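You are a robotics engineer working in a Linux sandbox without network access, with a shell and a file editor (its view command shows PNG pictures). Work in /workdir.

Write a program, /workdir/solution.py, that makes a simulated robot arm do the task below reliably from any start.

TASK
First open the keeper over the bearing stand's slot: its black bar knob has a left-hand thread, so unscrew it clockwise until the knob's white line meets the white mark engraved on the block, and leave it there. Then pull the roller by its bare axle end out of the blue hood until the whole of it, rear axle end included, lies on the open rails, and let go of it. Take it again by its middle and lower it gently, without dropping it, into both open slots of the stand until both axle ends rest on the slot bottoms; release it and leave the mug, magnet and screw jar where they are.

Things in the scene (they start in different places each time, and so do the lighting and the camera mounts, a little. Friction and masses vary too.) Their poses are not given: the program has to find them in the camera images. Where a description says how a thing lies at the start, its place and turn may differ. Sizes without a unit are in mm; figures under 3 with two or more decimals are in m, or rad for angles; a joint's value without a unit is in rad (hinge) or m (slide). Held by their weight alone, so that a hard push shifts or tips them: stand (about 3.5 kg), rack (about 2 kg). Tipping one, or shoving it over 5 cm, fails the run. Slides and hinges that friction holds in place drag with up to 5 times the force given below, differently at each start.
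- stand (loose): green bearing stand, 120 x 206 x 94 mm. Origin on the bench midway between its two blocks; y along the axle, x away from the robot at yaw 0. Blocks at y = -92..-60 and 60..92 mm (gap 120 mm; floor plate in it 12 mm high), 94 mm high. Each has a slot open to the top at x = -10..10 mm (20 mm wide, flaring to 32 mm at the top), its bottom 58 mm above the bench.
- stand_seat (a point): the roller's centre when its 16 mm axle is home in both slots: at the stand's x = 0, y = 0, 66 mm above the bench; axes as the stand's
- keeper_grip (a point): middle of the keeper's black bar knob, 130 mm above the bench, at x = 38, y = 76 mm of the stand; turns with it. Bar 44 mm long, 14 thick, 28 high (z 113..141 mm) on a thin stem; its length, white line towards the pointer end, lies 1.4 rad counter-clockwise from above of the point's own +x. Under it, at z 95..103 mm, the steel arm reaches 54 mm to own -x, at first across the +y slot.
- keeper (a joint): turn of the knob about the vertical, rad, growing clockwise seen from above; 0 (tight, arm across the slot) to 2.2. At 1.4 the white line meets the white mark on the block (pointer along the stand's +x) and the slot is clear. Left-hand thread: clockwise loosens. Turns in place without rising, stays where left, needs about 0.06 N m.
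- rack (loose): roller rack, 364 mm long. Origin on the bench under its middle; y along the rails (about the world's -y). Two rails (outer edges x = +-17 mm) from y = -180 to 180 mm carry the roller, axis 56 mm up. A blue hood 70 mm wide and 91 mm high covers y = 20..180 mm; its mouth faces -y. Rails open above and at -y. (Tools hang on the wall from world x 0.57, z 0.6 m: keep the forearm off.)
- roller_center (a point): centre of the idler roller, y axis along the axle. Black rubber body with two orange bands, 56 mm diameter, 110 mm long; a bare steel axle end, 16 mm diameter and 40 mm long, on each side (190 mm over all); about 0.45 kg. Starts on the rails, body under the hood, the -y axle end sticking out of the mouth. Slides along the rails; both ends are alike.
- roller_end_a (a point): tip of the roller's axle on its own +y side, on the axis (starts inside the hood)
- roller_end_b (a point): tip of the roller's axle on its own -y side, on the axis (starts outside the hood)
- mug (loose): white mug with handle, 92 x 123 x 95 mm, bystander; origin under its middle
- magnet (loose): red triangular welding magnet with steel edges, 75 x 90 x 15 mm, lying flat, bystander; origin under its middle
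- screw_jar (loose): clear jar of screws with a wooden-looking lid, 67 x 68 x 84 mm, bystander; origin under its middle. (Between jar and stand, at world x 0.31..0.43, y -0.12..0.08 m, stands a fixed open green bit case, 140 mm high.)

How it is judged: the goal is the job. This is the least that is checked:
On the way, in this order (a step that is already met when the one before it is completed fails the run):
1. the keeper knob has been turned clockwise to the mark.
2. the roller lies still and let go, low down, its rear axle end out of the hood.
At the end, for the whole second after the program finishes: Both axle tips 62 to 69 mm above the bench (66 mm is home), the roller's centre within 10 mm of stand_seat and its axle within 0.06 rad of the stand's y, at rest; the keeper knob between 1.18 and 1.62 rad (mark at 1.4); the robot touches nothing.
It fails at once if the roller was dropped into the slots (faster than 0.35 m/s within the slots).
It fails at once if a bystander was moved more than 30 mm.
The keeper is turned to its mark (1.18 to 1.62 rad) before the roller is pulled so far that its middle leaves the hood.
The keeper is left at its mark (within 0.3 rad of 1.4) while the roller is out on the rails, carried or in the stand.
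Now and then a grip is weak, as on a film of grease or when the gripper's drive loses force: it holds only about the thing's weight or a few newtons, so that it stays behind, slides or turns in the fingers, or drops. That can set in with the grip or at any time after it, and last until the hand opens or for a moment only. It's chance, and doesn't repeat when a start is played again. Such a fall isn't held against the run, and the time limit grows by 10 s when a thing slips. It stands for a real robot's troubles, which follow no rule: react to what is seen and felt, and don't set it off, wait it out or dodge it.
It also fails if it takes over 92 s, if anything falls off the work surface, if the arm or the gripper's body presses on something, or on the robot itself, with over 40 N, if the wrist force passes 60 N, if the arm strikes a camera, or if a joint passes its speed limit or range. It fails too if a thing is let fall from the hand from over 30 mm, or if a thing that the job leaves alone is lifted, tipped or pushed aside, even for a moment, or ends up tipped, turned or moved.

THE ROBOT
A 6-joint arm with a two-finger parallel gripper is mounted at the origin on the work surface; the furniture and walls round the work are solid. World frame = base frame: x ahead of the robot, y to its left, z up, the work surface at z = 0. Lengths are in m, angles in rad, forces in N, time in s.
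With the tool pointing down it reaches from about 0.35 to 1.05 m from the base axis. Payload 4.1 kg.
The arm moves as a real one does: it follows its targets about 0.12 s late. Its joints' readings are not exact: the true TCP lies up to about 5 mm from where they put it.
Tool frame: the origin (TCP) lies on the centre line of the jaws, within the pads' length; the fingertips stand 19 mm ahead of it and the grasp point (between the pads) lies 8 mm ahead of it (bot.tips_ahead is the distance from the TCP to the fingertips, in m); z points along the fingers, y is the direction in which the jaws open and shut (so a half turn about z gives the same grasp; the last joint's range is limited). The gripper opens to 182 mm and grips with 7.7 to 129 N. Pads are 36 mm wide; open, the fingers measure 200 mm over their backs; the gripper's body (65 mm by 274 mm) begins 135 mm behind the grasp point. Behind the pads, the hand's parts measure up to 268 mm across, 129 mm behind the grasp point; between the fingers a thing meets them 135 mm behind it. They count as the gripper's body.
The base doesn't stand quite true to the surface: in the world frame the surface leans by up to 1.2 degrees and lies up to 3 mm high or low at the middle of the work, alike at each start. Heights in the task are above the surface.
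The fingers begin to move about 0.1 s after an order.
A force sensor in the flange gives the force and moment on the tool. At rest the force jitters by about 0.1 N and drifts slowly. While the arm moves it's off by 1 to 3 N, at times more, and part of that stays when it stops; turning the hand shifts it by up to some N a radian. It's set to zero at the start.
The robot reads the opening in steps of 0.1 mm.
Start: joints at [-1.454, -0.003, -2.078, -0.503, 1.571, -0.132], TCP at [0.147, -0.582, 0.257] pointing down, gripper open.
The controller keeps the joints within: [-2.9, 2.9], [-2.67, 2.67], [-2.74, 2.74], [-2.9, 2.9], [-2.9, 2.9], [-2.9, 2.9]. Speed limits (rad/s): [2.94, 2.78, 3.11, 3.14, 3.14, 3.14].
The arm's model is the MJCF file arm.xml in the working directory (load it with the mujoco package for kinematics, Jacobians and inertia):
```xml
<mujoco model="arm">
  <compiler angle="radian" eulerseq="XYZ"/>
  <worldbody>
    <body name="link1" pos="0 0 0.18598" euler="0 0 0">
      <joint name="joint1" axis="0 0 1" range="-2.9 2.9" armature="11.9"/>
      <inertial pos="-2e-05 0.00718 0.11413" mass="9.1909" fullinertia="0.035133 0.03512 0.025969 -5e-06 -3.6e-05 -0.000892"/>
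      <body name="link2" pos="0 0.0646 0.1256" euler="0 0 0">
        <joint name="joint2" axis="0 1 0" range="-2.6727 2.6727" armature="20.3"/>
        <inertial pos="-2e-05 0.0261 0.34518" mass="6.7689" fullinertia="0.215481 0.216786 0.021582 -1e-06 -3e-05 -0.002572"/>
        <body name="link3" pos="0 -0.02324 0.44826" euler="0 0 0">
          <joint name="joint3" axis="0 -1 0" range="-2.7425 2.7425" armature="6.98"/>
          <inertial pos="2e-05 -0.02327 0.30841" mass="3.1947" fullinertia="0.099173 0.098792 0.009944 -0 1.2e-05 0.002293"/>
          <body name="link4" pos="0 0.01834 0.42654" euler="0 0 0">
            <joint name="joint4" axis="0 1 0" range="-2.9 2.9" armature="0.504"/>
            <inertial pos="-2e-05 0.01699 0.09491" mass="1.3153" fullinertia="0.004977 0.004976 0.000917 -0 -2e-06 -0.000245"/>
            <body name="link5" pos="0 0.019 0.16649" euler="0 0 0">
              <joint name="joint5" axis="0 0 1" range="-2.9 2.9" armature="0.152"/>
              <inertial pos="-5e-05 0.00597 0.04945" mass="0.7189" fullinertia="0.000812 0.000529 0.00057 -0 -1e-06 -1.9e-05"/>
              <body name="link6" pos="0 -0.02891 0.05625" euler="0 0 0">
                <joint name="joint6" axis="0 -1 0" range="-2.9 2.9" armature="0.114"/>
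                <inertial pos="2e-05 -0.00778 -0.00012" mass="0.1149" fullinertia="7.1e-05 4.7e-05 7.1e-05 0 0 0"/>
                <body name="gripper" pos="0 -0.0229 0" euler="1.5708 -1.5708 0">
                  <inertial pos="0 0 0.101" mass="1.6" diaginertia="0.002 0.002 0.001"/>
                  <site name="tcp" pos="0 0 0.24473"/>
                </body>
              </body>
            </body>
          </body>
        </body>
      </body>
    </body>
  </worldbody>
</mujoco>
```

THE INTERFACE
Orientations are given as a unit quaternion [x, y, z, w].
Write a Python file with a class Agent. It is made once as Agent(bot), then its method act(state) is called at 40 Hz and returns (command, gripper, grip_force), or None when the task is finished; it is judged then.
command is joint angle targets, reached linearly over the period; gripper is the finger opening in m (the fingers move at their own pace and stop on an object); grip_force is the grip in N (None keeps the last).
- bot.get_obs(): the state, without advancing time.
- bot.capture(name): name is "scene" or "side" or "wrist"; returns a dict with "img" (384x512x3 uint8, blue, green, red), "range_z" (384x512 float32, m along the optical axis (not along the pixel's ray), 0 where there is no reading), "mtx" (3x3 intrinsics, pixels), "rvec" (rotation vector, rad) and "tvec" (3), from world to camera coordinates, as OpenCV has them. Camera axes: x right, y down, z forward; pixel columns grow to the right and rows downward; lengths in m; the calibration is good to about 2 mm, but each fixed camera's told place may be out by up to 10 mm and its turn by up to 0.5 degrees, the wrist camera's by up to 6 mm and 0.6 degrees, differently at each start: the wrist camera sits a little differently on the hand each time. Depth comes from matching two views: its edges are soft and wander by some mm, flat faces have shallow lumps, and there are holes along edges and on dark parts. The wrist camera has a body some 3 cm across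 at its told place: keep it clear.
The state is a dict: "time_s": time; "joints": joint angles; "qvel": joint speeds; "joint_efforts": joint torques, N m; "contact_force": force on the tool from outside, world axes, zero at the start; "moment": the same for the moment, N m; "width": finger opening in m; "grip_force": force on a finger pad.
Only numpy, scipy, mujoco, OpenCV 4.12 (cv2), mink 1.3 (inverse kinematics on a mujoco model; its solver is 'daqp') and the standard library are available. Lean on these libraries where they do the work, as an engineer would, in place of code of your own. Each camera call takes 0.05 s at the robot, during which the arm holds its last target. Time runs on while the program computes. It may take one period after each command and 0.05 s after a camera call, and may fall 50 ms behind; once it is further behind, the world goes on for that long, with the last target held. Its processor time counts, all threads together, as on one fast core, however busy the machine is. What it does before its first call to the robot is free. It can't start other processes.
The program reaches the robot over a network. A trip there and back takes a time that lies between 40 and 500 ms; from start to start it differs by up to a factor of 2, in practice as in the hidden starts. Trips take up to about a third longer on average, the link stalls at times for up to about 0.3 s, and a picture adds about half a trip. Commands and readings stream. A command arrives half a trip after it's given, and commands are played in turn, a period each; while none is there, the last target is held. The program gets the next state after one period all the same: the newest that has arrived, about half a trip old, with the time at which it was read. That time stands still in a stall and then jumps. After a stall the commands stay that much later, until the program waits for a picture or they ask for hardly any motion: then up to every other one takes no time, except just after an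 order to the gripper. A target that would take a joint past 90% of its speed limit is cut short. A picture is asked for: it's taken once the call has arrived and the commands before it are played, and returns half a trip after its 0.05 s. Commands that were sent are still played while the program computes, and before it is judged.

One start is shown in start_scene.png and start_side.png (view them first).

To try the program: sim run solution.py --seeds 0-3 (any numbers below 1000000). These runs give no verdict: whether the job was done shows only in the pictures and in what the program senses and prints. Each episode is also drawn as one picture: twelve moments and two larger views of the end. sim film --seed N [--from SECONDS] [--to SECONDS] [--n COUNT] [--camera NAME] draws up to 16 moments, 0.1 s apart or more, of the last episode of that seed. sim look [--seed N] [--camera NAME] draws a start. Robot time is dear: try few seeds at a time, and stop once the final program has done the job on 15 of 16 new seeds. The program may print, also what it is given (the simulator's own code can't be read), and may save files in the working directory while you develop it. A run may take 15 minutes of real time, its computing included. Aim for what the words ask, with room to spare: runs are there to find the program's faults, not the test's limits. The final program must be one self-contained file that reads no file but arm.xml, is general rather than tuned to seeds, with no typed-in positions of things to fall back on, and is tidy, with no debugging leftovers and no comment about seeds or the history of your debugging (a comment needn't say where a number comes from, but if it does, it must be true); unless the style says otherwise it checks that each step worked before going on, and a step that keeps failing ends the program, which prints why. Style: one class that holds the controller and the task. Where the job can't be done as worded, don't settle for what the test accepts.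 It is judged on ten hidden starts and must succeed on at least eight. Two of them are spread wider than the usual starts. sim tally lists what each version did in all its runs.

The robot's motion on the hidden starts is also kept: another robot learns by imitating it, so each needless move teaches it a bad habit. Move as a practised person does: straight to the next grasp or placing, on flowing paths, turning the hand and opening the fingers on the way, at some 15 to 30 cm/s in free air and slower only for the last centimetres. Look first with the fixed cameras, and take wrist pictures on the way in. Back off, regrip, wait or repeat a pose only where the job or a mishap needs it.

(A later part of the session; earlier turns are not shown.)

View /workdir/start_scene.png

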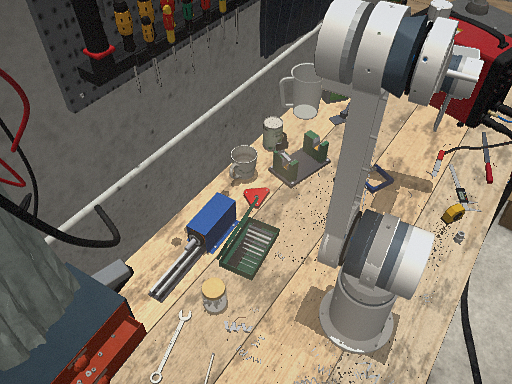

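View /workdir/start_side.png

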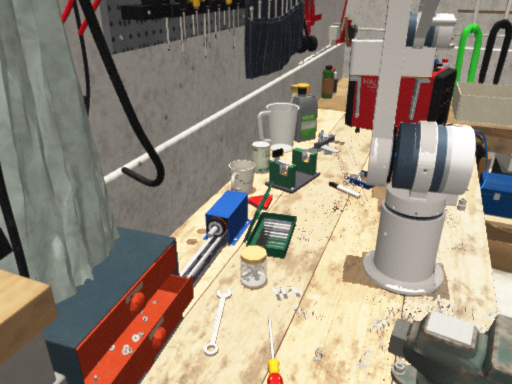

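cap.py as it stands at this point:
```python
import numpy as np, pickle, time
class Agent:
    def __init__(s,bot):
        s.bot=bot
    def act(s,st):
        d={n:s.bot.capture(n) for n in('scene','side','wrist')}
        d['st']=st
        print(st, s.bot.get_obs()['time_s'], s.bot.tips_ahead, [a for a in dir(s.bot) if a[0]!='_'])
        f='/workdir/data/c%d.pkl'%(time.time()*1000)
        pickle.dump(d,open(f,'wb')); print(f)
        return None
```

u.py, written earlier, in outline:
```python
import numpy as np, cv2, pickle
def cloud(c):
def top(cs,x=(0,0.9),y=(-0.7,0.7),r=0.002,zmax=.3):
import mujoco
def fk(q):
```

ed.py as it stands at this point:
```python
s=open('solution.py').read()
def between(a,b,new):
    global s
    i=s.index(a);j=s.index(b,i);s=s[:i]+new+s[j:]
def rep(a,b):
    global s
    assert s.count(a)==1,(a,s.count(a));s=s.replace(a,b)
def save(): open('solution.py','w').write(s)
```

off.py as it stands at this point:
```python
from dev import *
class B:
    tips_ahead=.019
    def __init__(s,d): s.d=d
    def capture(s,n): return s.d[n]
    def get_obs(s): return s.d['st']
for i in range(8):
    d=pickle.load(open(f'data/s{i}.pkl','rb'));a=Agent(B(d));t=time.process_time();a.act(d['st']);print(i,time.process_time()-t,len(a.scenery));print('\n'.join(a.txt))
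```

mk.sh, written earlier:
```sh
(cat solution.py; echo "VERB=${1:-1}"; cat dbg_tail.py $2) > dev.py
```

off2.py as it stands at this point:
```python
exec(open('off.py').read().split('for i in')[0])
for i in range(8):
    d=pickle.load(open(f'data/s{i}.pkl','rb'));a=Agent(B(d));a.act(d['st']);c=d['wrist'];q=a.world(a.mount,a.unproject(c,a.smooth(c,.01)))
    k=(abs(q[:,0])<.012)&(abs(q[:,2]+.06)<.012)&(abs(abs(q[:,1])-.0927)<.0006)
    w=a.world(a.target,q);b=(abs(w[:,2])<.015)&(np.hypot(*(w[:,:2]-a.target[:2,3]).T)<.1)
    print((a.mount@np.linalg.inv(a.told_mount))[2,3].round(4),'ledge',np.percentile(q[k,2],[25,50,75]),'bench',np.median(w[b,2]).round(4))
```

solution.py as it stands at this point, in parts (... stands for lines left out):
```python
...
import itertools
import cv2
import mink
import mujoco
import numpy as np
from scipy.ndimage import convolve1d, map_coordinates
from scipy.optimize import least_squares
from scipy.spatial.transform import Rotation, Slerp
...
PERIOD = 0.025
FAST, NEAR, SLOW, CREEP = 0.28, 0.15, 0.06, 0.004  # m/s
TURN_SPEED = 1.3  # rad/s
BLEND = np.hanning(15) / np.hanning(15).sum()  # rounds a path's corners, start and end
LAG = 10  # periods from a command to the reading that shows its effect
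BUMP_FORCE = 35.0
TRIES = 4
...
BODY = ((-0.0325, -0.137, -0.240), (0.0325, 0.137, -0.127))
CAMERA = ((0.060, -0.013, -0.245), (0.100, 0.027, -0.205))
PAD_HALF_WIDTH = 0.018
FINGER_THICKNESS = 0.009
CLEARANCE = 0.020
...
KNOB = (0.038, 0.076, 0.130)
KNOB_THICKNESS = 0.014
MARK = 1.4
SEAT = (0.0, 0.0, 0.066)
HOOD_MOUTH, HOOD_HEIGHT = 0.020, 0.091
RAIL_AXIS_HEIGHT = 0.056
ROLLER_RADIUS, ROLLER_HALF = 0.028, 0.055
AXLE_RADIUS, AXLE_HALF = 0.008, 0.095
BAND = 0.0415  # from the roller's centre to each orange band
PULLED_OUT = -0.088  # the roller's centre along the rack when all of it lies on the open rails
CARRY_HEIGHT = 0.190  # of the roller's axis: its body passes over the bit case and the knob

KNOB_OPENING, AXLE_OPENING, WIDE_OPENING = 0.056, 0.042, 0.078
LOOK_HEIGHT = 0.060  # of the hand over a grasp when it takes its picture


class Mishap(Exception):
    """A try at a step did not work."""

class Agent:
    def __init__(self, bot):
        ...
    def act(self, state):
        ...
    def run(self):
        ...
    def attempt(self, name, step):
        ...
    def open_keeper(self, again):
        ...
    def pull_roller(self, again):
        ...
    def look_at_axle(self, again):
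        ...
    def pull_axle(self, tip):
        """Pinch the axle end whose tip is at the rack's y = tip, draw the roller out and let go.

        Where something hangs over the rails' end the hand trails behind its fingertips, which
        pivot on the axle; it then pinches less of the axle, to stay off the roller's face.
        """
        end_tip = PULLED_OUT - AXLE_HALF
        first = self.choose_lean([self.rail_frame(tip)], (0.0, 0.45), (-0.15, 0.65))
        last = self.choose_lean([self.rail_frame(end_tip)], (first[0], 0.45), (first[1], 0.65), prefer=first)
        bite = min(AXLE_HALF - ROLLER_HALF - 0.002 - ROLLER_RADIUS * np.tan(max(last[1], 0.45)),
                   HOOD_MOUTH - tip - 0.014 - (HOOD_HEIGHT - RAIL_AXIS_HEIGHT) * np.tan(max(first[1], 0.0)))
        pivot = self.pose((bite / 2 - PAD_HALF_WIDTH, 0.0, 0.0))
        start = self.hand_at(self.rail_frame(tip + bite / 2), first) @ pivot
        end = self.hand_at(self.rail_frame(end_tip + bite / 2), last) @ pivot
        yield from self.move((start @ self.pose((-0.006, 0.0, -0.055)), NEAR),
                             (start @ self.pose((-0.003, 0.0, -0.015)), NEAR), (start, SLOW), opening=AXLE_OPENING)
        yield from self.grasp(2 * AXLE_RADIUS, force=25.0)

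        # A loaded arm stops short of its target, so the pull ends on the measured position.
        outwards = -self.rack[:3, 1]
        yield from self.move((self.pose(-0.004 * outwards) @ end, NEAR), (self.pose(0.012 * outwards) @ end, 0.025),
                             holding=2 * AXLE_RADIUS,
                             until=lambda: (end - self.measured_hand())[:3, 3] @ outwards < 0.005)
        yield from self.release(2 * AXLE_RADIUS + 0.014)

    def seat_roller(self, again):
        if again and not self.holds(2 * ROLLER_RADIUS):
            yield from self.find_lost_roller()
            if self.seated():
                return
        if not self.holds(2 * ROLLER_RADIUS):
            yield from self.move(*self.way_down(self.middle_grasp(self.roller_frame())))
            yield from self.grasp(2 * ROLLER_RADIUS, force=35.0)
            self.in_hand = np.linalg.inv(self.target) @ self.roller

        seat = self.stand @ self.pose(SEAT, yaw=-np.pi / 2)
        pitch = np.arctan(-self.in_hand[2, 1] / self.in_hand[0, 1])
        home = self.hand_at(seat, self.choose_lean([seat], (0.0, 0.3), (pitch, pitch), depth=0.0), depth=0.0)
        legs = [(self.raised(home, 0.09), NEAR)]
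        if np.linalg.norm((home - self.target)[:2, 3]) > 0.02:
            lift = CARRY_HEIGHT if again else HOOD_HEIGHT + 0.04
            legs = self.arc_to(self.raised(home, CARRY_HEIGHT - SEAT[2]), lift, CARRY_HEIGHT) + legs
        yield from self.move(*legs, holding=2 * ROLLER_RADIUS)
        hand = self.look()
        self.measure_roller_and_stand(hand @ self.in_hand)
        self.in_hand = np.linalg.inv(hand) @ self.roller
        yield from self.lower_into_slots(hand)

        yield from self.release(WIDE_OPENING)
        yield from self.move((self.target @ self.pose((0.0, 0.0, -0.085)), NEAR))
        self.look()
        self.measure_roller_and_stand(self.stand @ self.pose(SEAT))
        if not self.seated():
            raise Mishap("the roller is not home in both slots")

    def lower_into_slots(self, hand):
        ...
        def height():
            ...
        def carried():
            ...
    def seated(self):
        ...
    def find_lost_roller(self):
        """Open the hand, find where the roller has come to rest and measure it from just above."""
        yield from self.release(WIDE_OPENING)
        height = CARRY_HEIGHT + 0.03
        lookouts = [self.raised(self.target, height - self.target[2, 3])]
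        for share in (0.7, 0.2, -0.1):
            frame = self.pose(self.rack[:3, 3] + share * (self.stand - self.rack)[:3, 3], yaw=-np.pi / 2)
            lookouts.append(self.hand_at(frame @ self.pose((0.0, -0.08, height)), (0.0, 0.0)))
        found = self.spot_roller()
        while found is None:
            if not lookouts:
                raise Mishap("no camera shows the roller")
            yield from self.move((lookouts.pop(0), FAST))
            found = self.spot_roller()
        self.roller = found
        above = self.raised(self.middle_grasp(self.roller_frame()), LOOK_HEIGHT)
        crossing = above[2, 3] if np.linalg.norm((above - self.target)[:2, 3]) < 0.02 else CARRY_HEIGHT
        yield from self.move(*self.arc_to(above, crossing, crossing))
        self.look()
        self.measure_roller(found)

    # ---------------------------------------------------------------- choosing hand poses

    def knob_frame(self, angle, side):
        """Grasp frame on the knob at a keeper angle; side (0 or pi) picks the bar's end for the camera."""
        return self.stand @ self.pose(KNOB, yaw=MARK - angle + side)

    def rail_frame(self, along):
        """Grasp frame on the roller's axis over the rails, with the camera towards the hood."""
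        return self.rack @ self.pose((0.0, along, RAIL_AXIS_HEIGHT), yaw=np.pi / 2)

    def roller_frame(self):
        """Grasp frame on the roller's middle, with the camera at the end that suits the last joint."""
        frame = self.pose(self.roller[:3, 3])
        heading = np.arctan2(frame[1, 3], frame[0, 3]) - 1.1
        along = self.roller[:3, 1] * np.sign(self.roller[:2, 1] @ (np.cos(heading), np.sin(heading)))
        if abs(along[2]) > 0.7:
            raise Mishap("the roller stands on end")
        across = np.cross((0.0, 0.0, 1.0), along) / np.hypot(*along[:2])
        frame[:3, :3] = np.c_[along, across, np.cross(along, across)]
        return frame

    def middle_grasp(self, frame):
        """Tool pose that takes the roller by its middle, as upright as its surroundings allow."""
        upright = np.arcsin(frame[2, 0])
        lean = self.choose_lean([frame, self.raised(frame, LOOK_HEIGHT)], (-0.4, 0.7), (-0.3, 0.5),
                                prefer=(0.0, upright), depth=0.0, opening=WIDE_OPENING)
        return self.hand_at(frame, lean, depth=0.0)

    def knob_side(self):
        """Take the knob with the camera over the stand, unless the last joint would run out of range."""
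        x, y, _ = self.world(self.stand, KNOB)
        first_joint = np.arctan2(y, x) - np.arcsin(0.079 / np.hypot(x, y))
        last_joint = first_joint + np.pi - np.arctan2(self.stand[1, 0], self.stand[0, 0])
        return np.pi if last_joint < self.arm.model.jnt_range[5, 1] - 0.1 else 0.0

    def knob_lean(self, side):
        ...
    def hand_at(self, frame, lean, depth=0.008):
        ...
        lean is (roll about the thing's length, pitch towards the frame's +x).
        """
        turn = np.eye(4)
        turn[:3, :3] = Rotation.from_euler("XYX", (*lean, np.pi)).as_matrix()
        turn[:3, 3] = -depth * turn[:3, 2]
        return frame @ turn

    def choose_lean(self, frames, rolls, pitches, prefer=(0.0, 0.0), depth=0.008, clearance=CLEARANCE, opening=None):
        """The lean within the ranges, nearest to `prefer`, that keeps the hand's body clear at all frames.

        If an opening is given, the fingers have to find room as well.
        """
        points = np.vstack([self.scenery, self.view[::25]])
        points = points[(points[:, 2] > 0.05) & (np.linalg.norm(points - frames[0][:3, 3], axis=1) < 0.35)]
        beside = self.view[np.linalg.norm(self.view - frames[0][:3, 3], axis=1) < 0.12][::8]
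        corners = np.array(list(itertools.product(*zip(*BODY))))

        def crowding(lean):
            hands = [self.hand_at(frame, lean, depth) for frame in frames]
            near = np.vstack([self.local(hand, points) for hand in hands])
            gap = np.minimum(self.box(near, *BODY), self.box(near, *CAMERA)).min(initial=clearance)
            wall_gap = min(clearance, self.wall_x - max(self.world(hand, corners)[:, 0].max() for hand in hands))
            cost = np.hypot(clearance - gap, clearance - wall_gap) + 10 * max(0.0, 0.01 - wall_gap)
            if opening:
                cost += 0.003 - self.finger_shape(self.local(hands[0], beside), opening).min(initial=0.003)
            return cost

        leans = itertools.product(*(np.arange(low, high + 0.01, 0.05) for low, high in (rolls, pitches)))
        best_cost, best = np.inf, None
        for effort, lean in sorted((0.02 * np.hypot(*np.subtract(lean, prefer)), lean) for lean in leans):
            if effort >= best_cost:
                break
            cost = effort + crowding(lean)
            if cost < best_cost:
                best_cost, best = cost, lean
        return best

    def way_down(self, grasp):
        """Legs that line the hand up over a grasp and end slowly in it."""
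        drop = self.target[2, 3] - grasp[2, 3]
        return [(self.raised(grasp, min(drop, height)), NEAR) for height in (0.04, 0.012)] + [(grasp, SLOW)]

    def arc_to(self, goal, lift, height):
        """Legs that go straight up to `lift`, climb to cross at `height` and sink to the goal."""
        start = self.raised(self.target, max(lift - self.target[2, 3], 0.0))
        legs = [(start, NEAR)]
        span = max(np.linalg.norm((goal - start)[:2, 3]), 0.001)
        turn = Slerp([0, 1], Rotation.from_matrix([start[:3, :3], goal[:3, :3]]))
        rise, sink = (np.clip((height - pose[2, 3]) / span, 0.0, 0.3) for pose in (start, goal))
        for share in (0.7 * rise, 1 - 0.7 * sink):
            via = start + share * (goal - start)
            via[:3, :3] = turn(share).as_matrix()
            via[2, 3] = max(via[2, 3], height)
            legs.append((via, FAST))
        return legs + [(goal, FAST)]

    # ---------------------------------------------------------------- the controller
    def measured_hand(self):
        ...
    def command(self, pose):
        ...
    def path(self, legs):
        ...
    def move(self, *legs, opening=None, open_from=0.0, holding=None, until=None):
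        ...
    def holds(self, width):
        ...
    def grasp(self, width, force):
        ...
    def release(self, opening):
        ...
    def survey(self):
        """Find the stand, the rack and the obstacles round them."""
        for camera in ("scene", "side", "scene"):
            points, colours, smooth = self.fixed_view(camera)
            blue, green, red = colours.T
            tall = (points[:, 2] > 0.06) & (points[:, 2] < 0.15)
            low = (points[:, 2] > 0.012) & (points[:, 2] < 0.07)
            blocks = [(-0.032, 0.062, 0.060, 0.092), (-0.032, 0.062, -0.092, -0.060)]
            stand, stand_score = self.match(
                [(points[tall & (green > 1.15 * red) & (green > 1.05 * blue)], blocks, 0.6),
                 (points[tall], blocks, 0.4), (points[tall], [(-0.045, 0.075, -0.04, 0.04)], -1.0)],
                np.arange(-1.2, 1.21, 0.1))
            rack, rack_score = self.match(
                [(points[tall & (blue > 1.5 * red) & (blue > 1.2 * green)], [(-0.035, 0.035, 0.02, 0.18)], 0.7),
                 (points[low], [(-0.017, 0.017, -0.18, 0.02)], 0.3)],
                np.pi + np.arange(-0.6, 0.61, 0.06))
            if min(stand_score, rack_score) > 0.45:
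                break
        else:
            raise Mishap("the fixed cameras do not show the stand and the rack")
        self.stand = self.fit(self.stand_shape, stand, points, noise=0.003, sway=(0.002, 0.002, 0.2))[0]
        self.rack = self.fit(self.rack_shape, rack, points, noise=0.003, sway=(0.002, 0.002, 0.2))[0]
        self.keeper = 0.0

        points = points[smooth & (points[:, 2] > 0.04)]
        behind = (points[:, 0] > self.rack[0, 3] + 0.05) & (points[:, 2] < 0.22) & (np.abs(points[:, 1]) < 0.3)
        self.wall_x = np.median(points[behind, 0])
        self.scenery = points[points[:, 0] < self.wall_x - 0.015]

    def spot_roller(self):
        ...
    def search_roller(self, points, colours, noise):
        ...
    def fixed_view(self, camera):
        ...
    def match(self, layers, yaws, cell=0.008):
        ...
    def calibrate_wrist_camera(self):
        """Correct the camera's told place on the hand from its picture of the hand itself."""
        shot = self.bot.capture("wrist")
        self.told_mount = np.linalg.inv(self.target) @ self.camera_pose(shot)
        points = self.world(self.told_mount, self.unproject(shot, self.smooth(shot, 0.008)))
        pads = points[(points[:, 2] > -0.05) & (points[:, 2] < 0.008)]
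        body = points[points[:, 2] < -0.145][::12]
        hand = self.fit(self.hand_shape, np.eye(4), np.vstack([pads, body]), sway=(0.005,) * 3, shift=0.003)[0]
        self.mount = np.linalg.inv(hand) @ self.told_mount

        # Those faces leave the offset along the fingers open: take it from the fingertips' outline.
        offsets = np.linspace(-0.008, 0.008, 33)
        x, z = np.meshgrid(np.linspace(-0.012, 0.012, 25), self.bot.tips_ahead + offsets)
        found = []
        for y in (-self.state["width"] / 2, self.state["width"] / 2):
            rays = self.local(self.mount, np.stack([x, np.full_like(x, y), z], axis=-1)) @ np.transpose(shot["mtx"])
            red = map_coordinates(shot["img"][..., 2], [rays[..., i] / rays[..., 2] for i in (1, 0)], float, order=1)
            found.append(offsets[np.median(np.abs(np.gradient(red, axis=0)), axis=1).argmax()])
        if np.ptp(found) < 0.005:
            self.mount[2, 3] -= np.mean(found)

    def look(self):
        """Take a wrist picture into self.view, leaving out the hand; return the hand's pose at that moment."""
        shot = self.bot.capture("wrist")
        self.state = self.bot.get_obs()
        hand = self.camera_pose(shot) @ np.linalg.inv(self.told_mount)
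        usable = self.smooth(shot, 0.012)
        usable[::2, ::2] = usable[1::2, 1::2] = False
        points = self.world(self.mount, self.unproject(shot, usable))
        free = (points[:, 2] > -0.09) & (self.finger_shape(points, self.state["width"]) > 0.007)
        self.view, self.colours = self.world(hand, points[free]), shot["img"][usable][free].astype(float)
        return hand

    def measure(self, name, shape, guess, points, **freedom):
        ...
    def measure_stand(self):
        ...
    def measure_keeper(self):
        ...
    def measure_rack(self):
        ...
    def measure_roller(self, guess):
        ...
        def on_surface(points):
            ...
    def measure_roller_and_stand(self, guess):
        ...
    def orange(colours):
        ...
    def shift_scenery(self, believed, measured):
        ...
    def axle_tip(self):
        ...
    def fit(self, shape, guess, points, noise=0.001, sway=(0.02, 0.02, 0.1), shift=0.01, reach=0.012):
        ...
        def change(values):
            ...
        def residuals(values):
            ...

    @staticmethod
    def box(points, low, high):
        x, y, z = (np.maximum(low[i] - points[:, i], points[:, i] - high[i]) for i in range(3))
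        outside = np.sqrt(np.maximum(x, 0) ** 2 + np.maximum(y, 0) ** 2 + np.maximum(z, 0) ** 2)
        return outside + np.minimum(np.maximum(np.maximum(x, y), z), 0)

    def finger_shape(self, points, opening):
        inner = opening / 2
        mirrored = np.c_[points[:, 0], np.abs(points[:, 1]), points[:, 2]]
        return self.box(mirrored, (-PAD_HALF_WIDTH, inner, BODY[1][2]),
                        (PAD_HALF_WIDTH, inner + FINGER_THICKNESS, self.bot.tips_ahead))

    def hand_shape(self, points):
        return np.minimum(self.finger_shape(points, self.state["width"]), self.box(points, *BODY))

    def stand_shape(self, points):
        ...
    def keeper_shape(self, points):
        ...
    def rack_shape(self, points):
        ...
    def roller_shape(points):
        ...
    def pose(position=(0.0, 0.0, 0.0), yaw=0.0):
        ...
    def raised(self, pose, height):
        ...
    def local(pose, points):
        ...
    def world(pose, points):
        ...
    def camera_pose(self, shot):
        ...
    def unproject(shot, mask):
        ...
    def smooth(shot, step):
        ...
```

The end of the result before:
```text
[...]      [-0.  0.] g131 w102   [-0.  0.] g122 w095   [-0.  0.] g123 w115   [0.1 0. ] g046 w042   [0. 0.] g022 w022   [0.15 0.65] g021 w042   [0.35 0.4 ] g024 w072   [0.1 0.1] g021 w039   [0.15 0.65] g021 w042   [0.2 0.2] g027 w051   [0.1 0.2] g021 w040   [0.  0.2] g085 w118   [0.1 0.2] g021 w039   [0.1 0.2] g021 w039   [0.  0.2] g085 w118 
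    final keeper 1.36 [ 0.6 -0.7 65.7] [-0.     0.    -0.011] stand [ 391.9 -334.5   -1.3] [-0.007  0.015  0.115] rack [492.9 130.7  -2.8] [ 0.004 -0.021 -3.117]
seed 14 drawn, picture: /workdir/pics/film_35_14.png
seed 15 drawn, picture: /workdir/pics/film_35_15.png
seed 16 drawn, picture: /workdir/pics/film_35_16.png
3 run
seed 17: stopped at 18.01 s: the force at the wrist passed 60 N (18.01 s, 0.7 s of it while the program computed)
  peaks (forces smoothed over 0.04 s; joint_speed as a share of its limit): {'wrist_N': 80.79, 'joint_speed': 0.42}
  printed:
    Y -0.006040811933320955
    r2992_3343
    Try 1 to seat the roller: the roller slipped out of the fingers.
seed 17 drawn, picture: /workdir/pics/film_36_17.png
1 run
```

```bash
cd /workdir; tail -n 28 data/r2623_3415.txt; echo; echo; tail -n 22 data/r2992_3343.txt; echo; sim film --seed 15 --from 19.5 --to 23.9 --n 12 --camera wrist;cp $(ls -t pics/part* | head -1) o1.png; sim film --seed 17 --from 14.5 --to 18 --n 12 --camera side;cp $(ls -t pics/part* | head -1) o2.png
```

View /workdir/o1.png

View /workdir/o2.png

```text
5.43 stand_shape [ 400.8 -351.5    6.7] [-0.011  0.    -0.298] d [-0.1  0.1 -0. ] sup 0.97 cpu 0.007
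5.43 keeper 0.76
5.43 lean [-0.  0.] gap 0.039 wall 0.120 (0.660) cpu 0.004
8.37 stand_shape [ 399.5 -356.9    5.4] [-0.012  0.    -0.336] d [ 0.4 -5.5 -1.4] sup 0.98 cpu 0.012
8.37 keeper 0.74
8.37 lean [0.1  0.05] gap 0.081 wall 0.020 (0.659) cpu 0.004
10.63 rack_shape [522.7 106.3   4.1] [-0.004 -0.009  3.099] d [ -7.9 -11.6  -0.5] sup 0.97 cpu 0.012
10.63 tip -0.0236
10.63 lean [ 0.15 -0.15] gap 0.002 wall 0.023 (0.667) cpu 0.031
10.63 lean [ 0.15 -0.15] gap 0.000 wall 0.016 (0.667) cpu 0.041
13.72 lean [ 0.15 -0.  ] gap 0.021 wall 0.021 (0.667) cpu 0.017
14.91 roller_shape [531.6 177.4  59.8] [-0.007 -0.009  3.096] d [-5.4 18.6 -0.6] sup 1.00 cpu 0.008
14.91 roller d [-5.4 20.6 -0.6]
14.91 lean [0.15 0.25] gap 0.002 wall 0.021 (0.667) cpu 0.055
14.91 lean [0.15 0.35] gap 0.001 wall 0.020 (0.667) cpu 0.022
17.16 lean [0.15 0.5 ] gap 0.023 wall 0.022 (0.667) cpu 0.151
18.35 roller_shape [532.6 199.   59.5] [-0.004 -0.009  3.095] d [-5.5 -3.  -1. ] sup 1.00 cpu 0.008
18.35 roller d [-5.5 -1.7 -1. ]
18.35 lean [ 0.7 -0.2] gap 0.022 wall 0.103 (0.667) cpu 0.200
20.28 lean [ 0.  -0.2] gap 0.052 wall 0.110 (0.667) cpu 0.001
21.73 match 0.7830882
21.73 roller_shape [612.3 185.4  35.1] [ 0.006 -0.     0.469] d [8.3 1.4 1.2] sup 1.00 cpu 0.007
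21.85 match 0.8156863
21.85 roller_shape [614.2 181.6  35. ] [ 0.008 -0.     0.472] d [ 9.7 -3.4  2.3] sup 1.00 cpu 0.007
21.85 lean [0.7  0.05] gap -0.013 wall 0.013 (0.667) cpu 0.170
23.33 roller_shape [611.2 182.9  34.2] [0.016 0.    0.455] d [-2.1  2.5 -0.9] sup 0.88 cpu 0.004
23.33 roller d [-2.1  1.4 -0.9]
23.33 lean [ 0.55 -0.25] gap -0.001 wall 0.010 (0.667) cpu 0.177

0.00 cal [-2.2  0.3  6. ] [ 0.007  0.002 -0.006]
0.00 lean [-0.  0.] gap 0.097 wall 0.043 (0.667) cpu 0.000
2.46 stand_shape [ 430.5 -365.1   -1.9] [-0.008  0.004 -0.096] d [ -8.8 -13.2   1.1] sup 0.97 cpu 0.016
2.46 keeper 0.00
2.46 lean [-0.  0.] gap 0.097 wall 0.040 (0.658) cpu 0.004
5.50 stand_shape [ 430.1 -365.4   -1.7] [-0.008  0.009 -0.108] d [-0.4 -0.3  0.2] sup 0.98 cpu 0.008
5.50 keeper 0.06
5.50 lean [0.25 0.  ] gap 0.035 wall 0.024 (0.657) cpu 0.004
8.17 rack_shape [536.7 146.2  -3.7] [ 0.002 -0.018 -3.102] d [-3.1  0.1 -4. ] sup 0.97 cpu 0.012
8.17 tip -0.0298
8.17 lean [0.25 0.  ] gap 0.029 wall 0.020 (0.660) cpu 0.009
8.17 lean [0.25 0.  ] gap 0.003 wall 0.026 (0.660) cpu 0.026
11.13 lean [0.35 0.35] gap 0.031 wall 0.029 (0.660) cpu 0.152
12.45 roller_shape [535.5 231.3  51.7] [ 0.001 -0.018 -3.106] d [-1.2 -2.4 -0.3] sup 1.00 cpu 0.008
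12.45 roller d [-1.2 -2.7 -0.3]
12.45 lean [0.35 0.35] gap 0.033 wall 0.031 (0.660) cpu 0.154
13.79 lean [0.   0.35] gap 0.065 wall 0.094 (0.660) cpu 0.002
16.73 match 0.8519231
16.73 roller_shape [481.   14.6  23.5] [ 0.001 -0.     0.042] d [ 4.  -3.4 -0.8] sup 0.95 cpu 0.002
16.84 match 0.8596154
16.84 roller_shape [480.8  14.5  23.4] [ 0.001 -0.     0.036] d [ 3.  -2.8 -1. ] sup 0.96 cpu 0.005
16.84 lean [-0.05 -0.  ] gap 0.022 wall 0.030 (0.660) cpu 0.047
picture: /workdir/pics/part_3_15.png
picture: /workdir/pics/part_4_17.png
```

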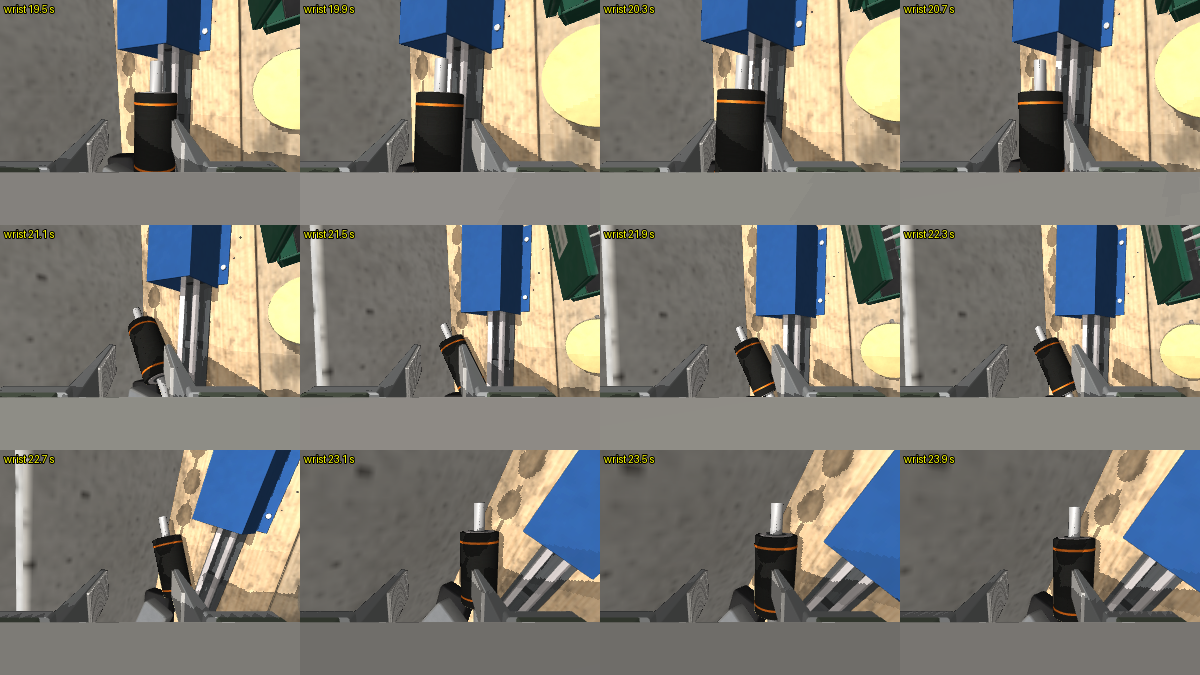

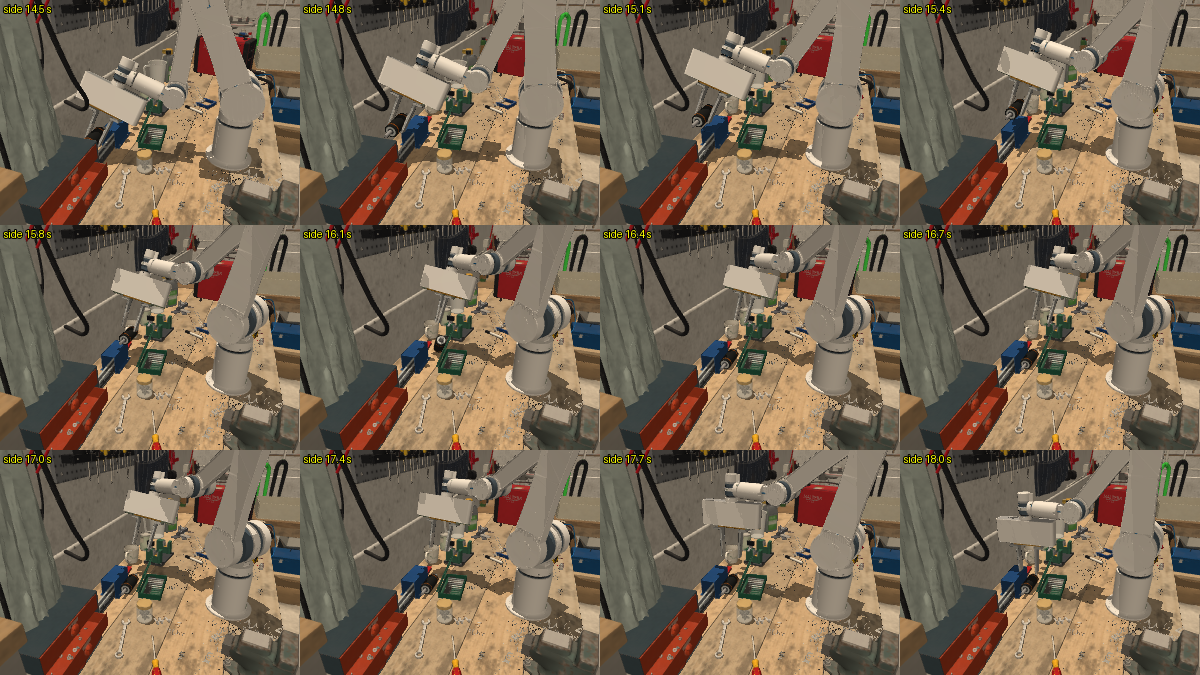

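```bash
cd /workdir; head -9 data/r2623_3415.txt; sim run cap.py --seeds 15 | grep pkl; mv data/c*.pkl data/s15.pkl; sim run cap.py --seeds 17 | grep pkl; mv data/c*.pkl data/s17.pkl; sh mk.sh 0; cat > off2.py <<'E'
exec(open('off.py').read().split('for i in')[0])
from u import view
ims=[]
for i in (15,17):
    d=pickle.load(open(f'data/s{i}.pkl','rb'));a=Agent(B(d));a.act(d['st']);print('\n'.join(a.txt));p=a.scenery;p=p[p[:,2]>.11];C=np.zeros((len(p),3))
    ims.append(np.hstack([view(p,C,1,0,(-.2,.5),(.2,.7),.001,.1),view(p,C,1,2,(-.2,.5),(0,.5),.001,.1),cv2.resize(d['wrist']['img'],(667,500))]))
cv2.imwrite('o1.png',np.vstack(ims))
E
python off2.py
```

View /workdir/o1.png

```text
0.00 match 0.7170119
0.00 match 0.97873336
0.00 stand_shape [ 394.9 -343.5   -0. ] [-0.004  0.012 -0.265] d [ 6.  -3.6 -0. ] sup 0.98 cpu 0.021
0.00 rack_shape [509.8 108.4  -0.8] [-0.002  0.     3.117] d [ 4.7 -2.6 -0.8] sup 0.98 cpu 0.010
0.00 hand_shape [0.  3.1 0. ] [-0.002 -0.003  0.001] d [0.  3.1 0. ] sup 0.73 cpu 0.006
0.00 cal [-0.  -3.1 -0. ] [ 0.002  0.003 -0.001]
0.00 lean [-0.  0.] gap 0.125 wall 0.060 (0.654) cpu 0.001
2.37 stand_shape [ 410.1 -346.1    4.6] [-0.001 -0.    -0.283] d [15.3  1.4  4.8] sup 0.99 cpu 0.018
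2.37 keeper 0.00
    /workdir/data/c1799215559084.pkl
    /workdir/data/c1799215561617.pkl
r2623_3415
0.00 match 0.7170119
0.00 match 0.97873336
0.00 stand_shape [ 394.9 -343.5   -0. ] [-0.004  0.012 -0.265] d [ 6.  -3.6 -0. ] sup 0.98 cpu 0.026
0.00 rack_shape [509.8 108.4  -0.8] [-0.002  0.     3.117] d [ 4.7 -2.6 -0.8] sup 0.98 cpu 0.019
0.00 hand_shape [-0.2  3.   0. ] [ 0.    -0.004  0.   ] d [-0.2  3.   0. ] sup 0.73 cpu 0.032
0.00 cal [ 0.2 -3.   0. ] [-0.     0.004 -0.   ]
0.00 lean [-0.  0.] gap 0.125 wall 0.060 (0.654) cpu 0.001
r2992_3343
0.00 match 0.67588127
0.00 match 0.9822612
0.00 stand_shape [ 440.3 -352.7   -3. ] [-0.002 -0.    -0.074] d [ 1.6 -5.8 -3. ] sup 0.98 cpu 0.017
0.00 rack_shape [543.8 158.8  -1.1] [-0.006 -0.    -3.094] d [-1.7 -3.8 -1.1] sup 0.98 cpu 0.025
0.00 hand_shape [ 2.1 -0.4  0. ] [-0.006 -0.002  0.006] d [ 2.1 -0.4  0. ] sup 1.00 cpu 0.031
0.00 cal [-2.1  0.4  5.8] [ 0.006  0.002 -0.006]
0.00 lean [-0.  0.] gap 0.097 wall 0.043 (0.667) cpu 0.001
```

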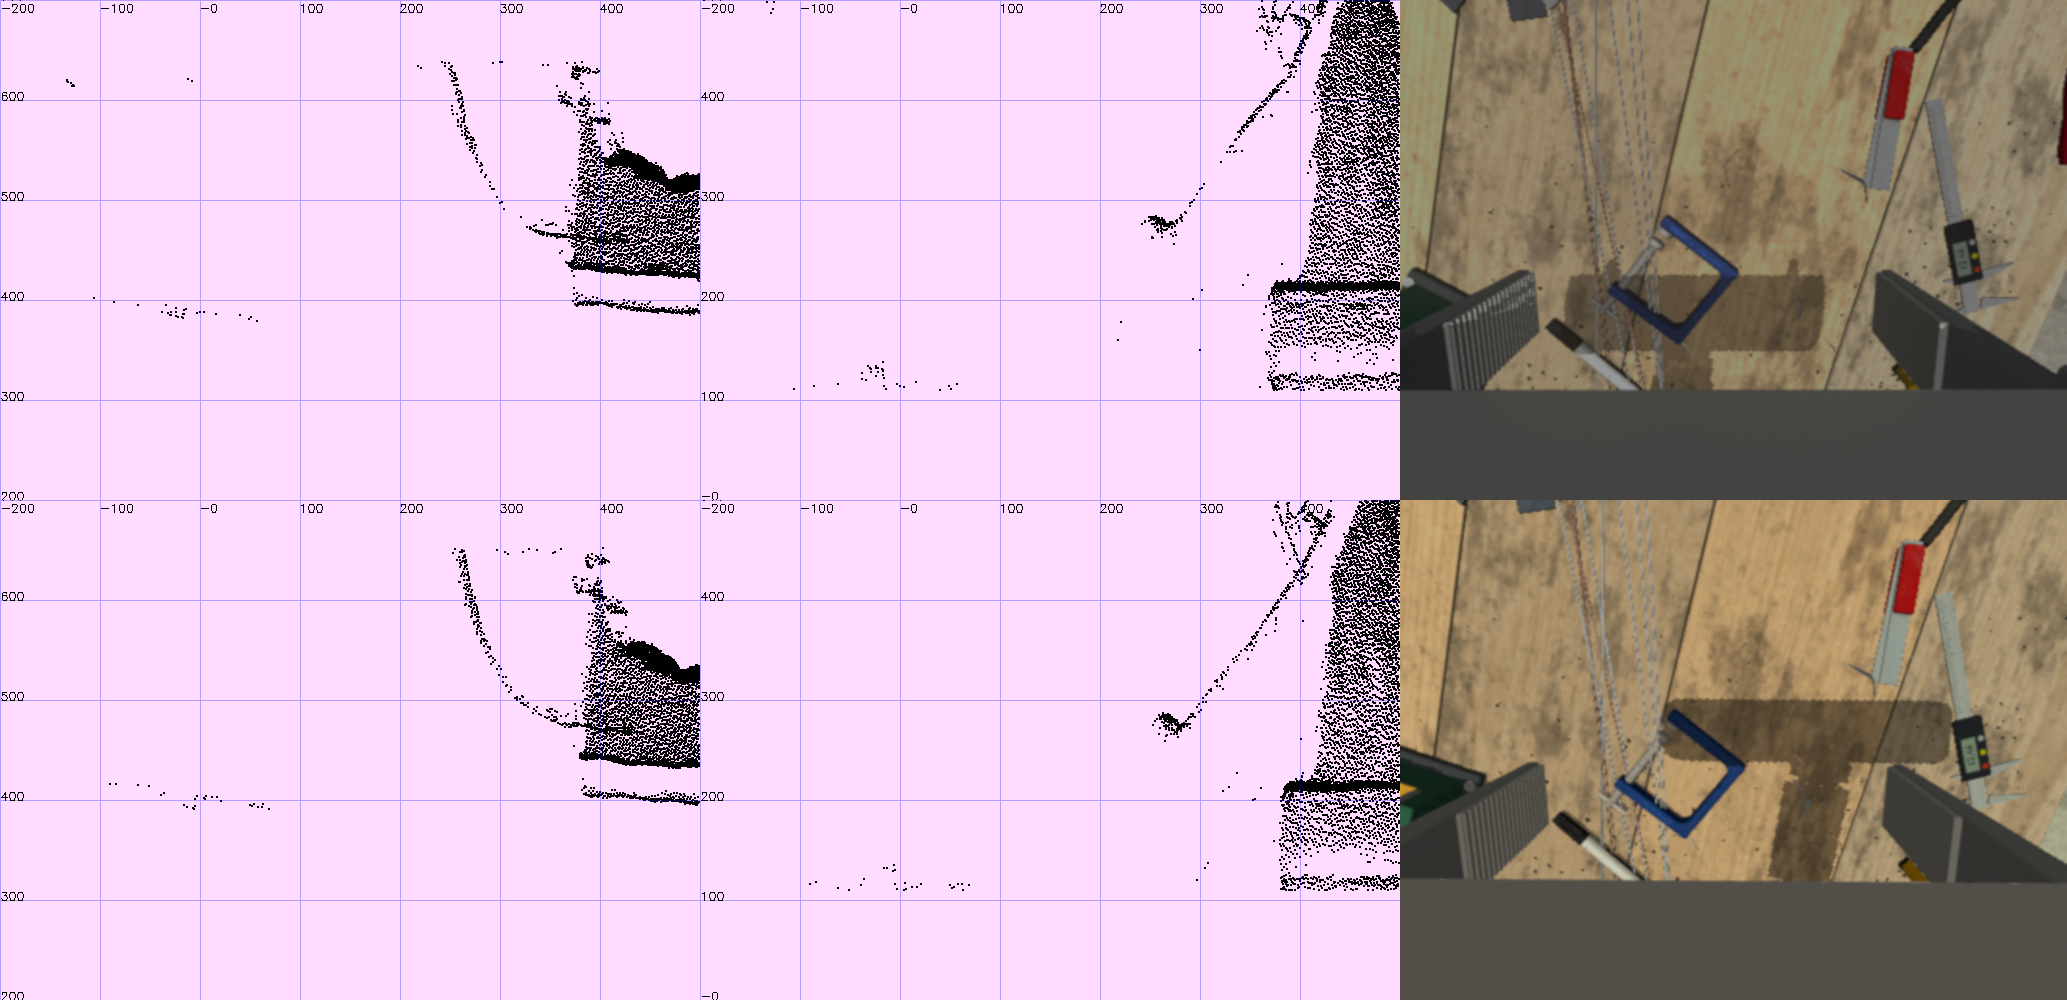

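```bash
cd /workdir; python - <<'E'
from ed import *
rep("def finger_shape(self, points, opening):","def finger_shape(self, points, opening, thickness=FINGER_THICKNESS):")
rep("inner + FINGER_THICKNESS","inner + thickness")
rep('''        return np.minimum(self.finger_shape(points, self.state["width"]), ''','''        """The hand with thickened fingers, so that a fit cannot take their backs for the pads."""
        return np.minimum(self.finger_shape(points, self.state["width"], 0.03), ''')
rep('self.finger_shape(points, self.state["width"]) > 0.007','self.finger_shape(points, self.state["width"], 0.015) > 0.007')
rep("self.wall_x - 0.015","self.wall_x - 0.025")
rep("np.linspace(-0.008, 0.008, 33)","np.linspace(-0.01, 0.01, 41)")
rep("        last = self.choose_lean([self.rail_frame(end_tip)], (first[0], 0.45), (first[1], 0.65), prefer=first)",
"""        last = self.choose_lean([self.rail_frame(end_tip + before) for before in (0.0, 0.045)],
                                (first[0], 0.45), (first[1], 0.65), prefer=first)""")
between("    def choose_lean","    def way_down",'''    def choose_lean(self, frames, rolls, pitches, prefer=(0.0, 0.0), depth=0.008, clearance=CLEARANCE, opening=None):
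        """The lean within the ranges, nearest to `prefer`, that keeps the hand's body clear at all frames.

        If an opening is given, the fingers have to find room as well.
        """
        points = self.obstacles(frames[0])

        def crowding(lean):
            hands = [self.hand_at(frame, lean, depth) for frame in frames]
            body, wall, fingers = self.gaps(hands, points, opening)
            return (np.hypot(max(0.0, clearance - body), max(0.0, clearance - wall))
                    + 10 * max(0.0, 0.01 - wall) + 3 * max(0.0, 0.005 - fingers))

        leans = itertools.product(*(np.arange(low, high + 0.01, 0.05) for low, high in (rolls, pitches)))
        best_cost, best = np.inf, None
        for effort, lean in sorted((0.02 * np.hypot(*np.subtract(lean, prefer)), lean) for lean in leans):
            if effort >= best_cost:
                break
            cost = effort + crowding(lean)
            if cost < best_cost:
                best_cost, best = cost, lean
        return best

    def obstacles(self, pose):
        """The seen points that a hand working at this pose could touch."""
        points = np.vstack([self.scenery[self.scenery[:, 2] > 0.11], self.view[::20]])
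        distance = np.linalg.norm(points - pose[:3, 3], axis=1)
        return points[(distance < 0.1) | ((distance < 0.35) & (points[:, 2] > 0.05))]

    def gaps(self, hands, points, opening=None):
        """Least distances over these tool poses: body to points, body to wall, fingers to points."""
        corners = np.array([corner for part in (BODY, CAMERA) for corner in itertools.product(*zip(*part))])
        near = np.vstack([self.local(hand, points) for hand in hands])
        return (np.minimum(self.box(near, *BODY), self.box(near, *CAMERA)).min(initial=1.0),
                self.wall_x - max(self.world(hand, corners)[:, 0].max() for hand in hands),
                self.finger_shape(near, opening).min(initial=1.0) if opening else 1.0)

    def has_room(self, grasp, opening):
        return min(self.gaps(self.column(grasp), self.obstacles(grasp), opening)) > 0.003

    def column(self, pose):
        """A pose and those passed on coming straight down to it."""
        return [self.raised(pose, height) for height in (0.0, LOOK_HEIGHT / 2, LOOK_HEIGHT)]

''')
between("        upright = np.arcsin","    def knob_side",'''        lean = self.choose_lean(self.column(frame), (-0.3, 0.5), (-0.3, 0.5), prefer=(0.0, np.arcsin(frame[2, 0])),
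                                depth=0.0, opening=WIDE_OPENING)
        return self.hand_at(frame, lean, depth=0.0)

    def end_face_grasp(self, frame):
        """Tool pose that pinches the roller lengthwise, by the faces of its body just above the axle."""
        frame = frame @ self.pose(yaw=np.pi / 2)
        depth = self.bot.tips_ahead + AXLE_RADIUS + 0.004
        lean = self.choose_lean(self.column(frame), (0.0, 0.0), (-0.7, 0.7), depth=depth, opening=END_FACE_OPENING)
        return self.hand_at(frame, lean, depth)

''')
rep("KNOB_OPENING, AXLE_OPENING, WIDE_OPENING = 0.056, 0.042, 0.078","KNOB_OPENING, AXLE_OPENING, WIDE_OPENING, END_FACE_OPENING = 0.056, 0.042, 0.078, 0.136")
rep('''                return
        if not self.holds(2 * ROLLER_RADIUS):''','''                return
            if not self.has_room(self.middle_grasp(self.roller_frame()), WIDE_OPENING):
                yield from self.return_to_rails()
        if not self.holds(2 * ROLLER_RADIUS):''')
between("        self.roller = found\n","    # ---------------------------------------------------------------- choosing",'''        self.roller = found
        if np.linalg.norm((found - self.target)[:3, 3]) > 0.1 or np.linalg.norm((found - self.target)[:2, 3]) > 0.02:
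            frame = self.roller_frame()
            frame = self.pose((*frame[:2, 3], CARRY_HEIGHT), yaw=np.arctan2(frame[1, 0], frame[0, 0]))
            above = self.hand_at(frame, self.choose_lean([frame], (-0.3, 0.8), (-0.3, 0.5)))
            yield from self.move(*self.arc_to(above, CARRY_HEIGHT, CARRY_HEIGHT))
            self.look()
        self.measure_roller(found)

    def return_to_rails(self):
        """Lift a roller that leaves no room beside it by its end faces, and lay it on the open rails."""
        grasp = self.end_face_grasp(self.roller_frame())
        if not self.has_room(grasp, END_FACE_OPENING):
            raise Mishap("the roller lies where the hand cannot take it")
        yield from self.move(*self.way_down(grasp), opening=END_FACE_OPENING)
        yield from self.grasp(2 * ROLLER_HALF, force=25.0)
        place = self.raised(self.end_face_grasp(self.rail_frame(PULLED_OUT)), 0.003)
        above = self.raised(place, CARRY_HEIGHT - RAIL_AXIS_HEIGHT)
        yield from self.move(*self.arc_to(above, above[2, 3], above[2, 3]), holding=2 * ROLLER_HALF)
        self.grip, hanging = 15.0, self.state["contact_force"][2]
        yield from self.move((self.raised(place, 0.03), NEAR), (place, SLOW / 2), holding=2 * ROLLER_HALF,
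                             until=lambda: self.state["contact_force"][2] > hanging + 12.0)
        yield from self.release(END_FACE_OPENING)
        lookout = self.raised(self.middle_grasp(self.rail_frame(PULLED_OUT)), 0.09)
        yield from self.move((self.target @ self.pose((0.0, 0.0, -0.07)), NEAR), (lookout, NEAR),
                             opening=WIDE_OPENING, open_from=0.3)
        self.look()
        self.measure_roller(self.rack @ self.pose((0.0, PULLED_OUT, RAIL_AXIS_HEIGHT)))

''')
between("        drop = self.target","    def arc_to",'''        drop = self.target[2, 3] - grasp[2, 3]
        heights = (max(drop - 0.02, 0.04), 0.012)
        return [(self.raised(grasp, min(drop, height)), NEAR) for height in heights] + [(grasp, SLOW)]

''')
save()
E
sed -i 's/^Y=.*/Y=random.uniform(-.27,.1);print("Y",Y)/' t2.py
sh mk.sh 0; sed -i 's/range(8)/[0,1,2,3,4,5,6,7,15,17]/' off.py; python off.py | grep -E "hand|cal"; sh mk.sh 0 t2.py; rm data/r*; sim run dev.py --seeds 15,17,18,19
```

```text
0.00 hand_shape [-4.5  1.5  0. ] [ 0.009 -0.004 -0.001] d [-4.5  1.5  0. ] sup 1.00 cpu 0.034
0.00 cal [ 4.5 -1.5  3.7] [-0.009  0.004  0.001]
0.00 hand_shape [-3.4 -3.7 -0. ] [-0.003 -0.003 -0.002] d [-3.4 -3.7 -0. ] sup 1.00 cpu 0.026
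0.00 cal [3.4 3.7 2. ] [0.003 0.003 0.002]
0.00 hand_shape [-5.   1.4 -0. ] [-0.003 -0.     0.005] d [-5.   1.4 -0. ] sup 1.00 cpu 0.047
0.00 cal [ 5.  -1.5  0.7] [ 0.003  0.    -0.005]
0.00 hand_shape [-1.2  0.2 -0. ] [ 0.002 -0.005 -0.001] d [-1.2  0.2 -0. ] sup 1.00 cpu 0.036
0.00 cal [ 1.2 -0.2  4.7] [-0.002  0.005  0.001]
0.00 hand_shape [0.1 0.3 0. ] [ 0.003 -0.004 -0.006] d [0.1 0.3 0. ] sup 1.00 cpu 0.047
0.00 cal [-0.1 -0.3 -2.5] [-0.003  0.004  0.006]
0.00 hand_shape [3.5 1.9 0. ] [-0.001 -0.001  0.006] d [3.5 1.9 0. ] sup 1.00 cpu 0.078
0.00 cal [-3.5 -1.9 -0.5] [ 0.001  0.001 -0.006]
0.00 hand_shape [-2.  2. -0.] [-0.001 -0.005 -0.002] d [-2.  2. -0.] sup 1.00 cpu 0.051
0.00 cal [ 2.  -2.   6.5] [0.001 0.005 0.002]
0.00 hand_shape [-1.6 -1.1 -0. ] [ 0.001 -0.007 -0.004] d [-1.6 -1.1 -0. ] sup 1.00 cpu 0.041
0.00 cal [1.6 1.1 3.5] [-0.001  0.007  0.004]
0.00 hand_shape [-1.2 -5.4 -0. ] [ 0.002 -0.011  0.002] d [-1.2 -5.4 -0. ] sup 1.00 cpu 0.055
0.00 cal [1.2 5.4 5.7] [-0.002  0.011 -0.003]
0.00 hand_shape [ 2.1 -0.4  0. ] [-0.006 -0.002  0.006] d [ 2.1 -0.4  0. ] sup 1.00 cpu 0.035
0.00 cal [-2.1  0.4  5.8] [ 0.006  0.002 -0.006]
seed 15: stopped at 18.77 s: the force at the wrist passed 60 N (18.77 s, 0.63 s of it while the program computed)
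  peaks (forces smoothed over 0.04 s; joint_speed as a share of its limit): {'wrist_N': 62.5, 'joint_speed': 0.41}
  printed:
    Y 0.043738652395403366
    r2623_3415
    Try 1 to seat the roller: the roller slipped out of the fingers.
seed 17: stopped at 17.39 s: the force at the wrist passed 60 N (17.39 s, 0.75 s of it while the program computed)
  peaks (forces smoothed over 0.04 s; joint_speed as a share of its limit): {'wrist_N': 87.19, 'joint_speed': 0.9}
  printed:
    Y 0.09742954283044258
    r2992_3343
    Try 1 to seat the roller: the roller slipped out of the fingers.
seed 18: stopped at 24.01 s: the arm or the gripper's body pressed on something with over 40 N (gripper body/arm wrist3 on parts_cabinet_c2) (24.01 s, 0.55 s of it while the program computed)
  peaks (forces smoothed over 0.04 s; joint_speed as a share of its limit): {'wrist_N': 40.21, 'joint_speed': 0.41}
  printed:
    Y 0.021313483696471347
    r2905_3355
    Try 1 to seat the roller: the roller slipped out of the fingers.
    HIGH 23.9083 [ -7.2858 -13.6912  26.2839]
seed 19: ran (27.94 s, 0.61 s of it while the program computed)
  peaks (forces smoothed over 0.04 s; joint_speed as a share of its limit): {'wrist_N': 36.17, 'joint_speed': 0.61}
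  printed:
    Y -0.1392358919519498
    r2717_3421
    Try 1 to seat the roller: the roller slipped out of the fingers.
    HIGH 20.275 [ 28.0995   0.5043 -42.1035]
    Try 2 to seat the roller: the hand met something in its way.
    Done: the roller rests in both slots.
    peakF free/grip [4, 5, 4, 19, 3, 9, 15, 51, 3] 2.73 keeper 0.00 | 5.72 keeper 0.12 | 7.96 tip -0.0211 | 12.28 roller d [ 1.1  4.8 -0.9] | 17.89 roller d [ 1.4 -1.   0.7] | 22.82 roller d [ 0.1  0.5 -0.8] | 22.82 keeper 1.44 | 26.62 roller d [ 0.6  0.3 -0.8] | 26.62 keeper 1.44
     [-0.  0.] g124 w050   [-0.  0.] g115 w048   [0.15 0.  ] g035 w025   [0.15 0.  ] g040 w022   [0.15 0.65] g012 w014   [0.15 0.35] g027 w020   [0.15 0.35] g042 w024   [0.   0.35] g081 w113   [-0. -0.] g097 w080   [-0.   -0.15] g022 w048   [-0.   -0.15] g022 w048   [ 0.   -0.15] g051 w091   [ 0.   -0.15] g051 w091 
    final keeper 1.44 [-0.5  1.2 65.5] [ 0.002 -0.001  0.004] stand [ 416.8 -276.    -0.2] [-0.008  0.007 -0.276] rack [515.7 152.8  -1.7] [ 0.002 -0.019  3.076]
seed 15 drawn, picture: /workdir/pics/film_42_15.png
seed 17 drawn, picture: /workdir/pics/film_42_17.png
seed 18 drawn, picture: /workdir/pics/film_42_18.png
seed 19 drawn, picture: /workdir/pics/film_42_19.png
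4 run
```

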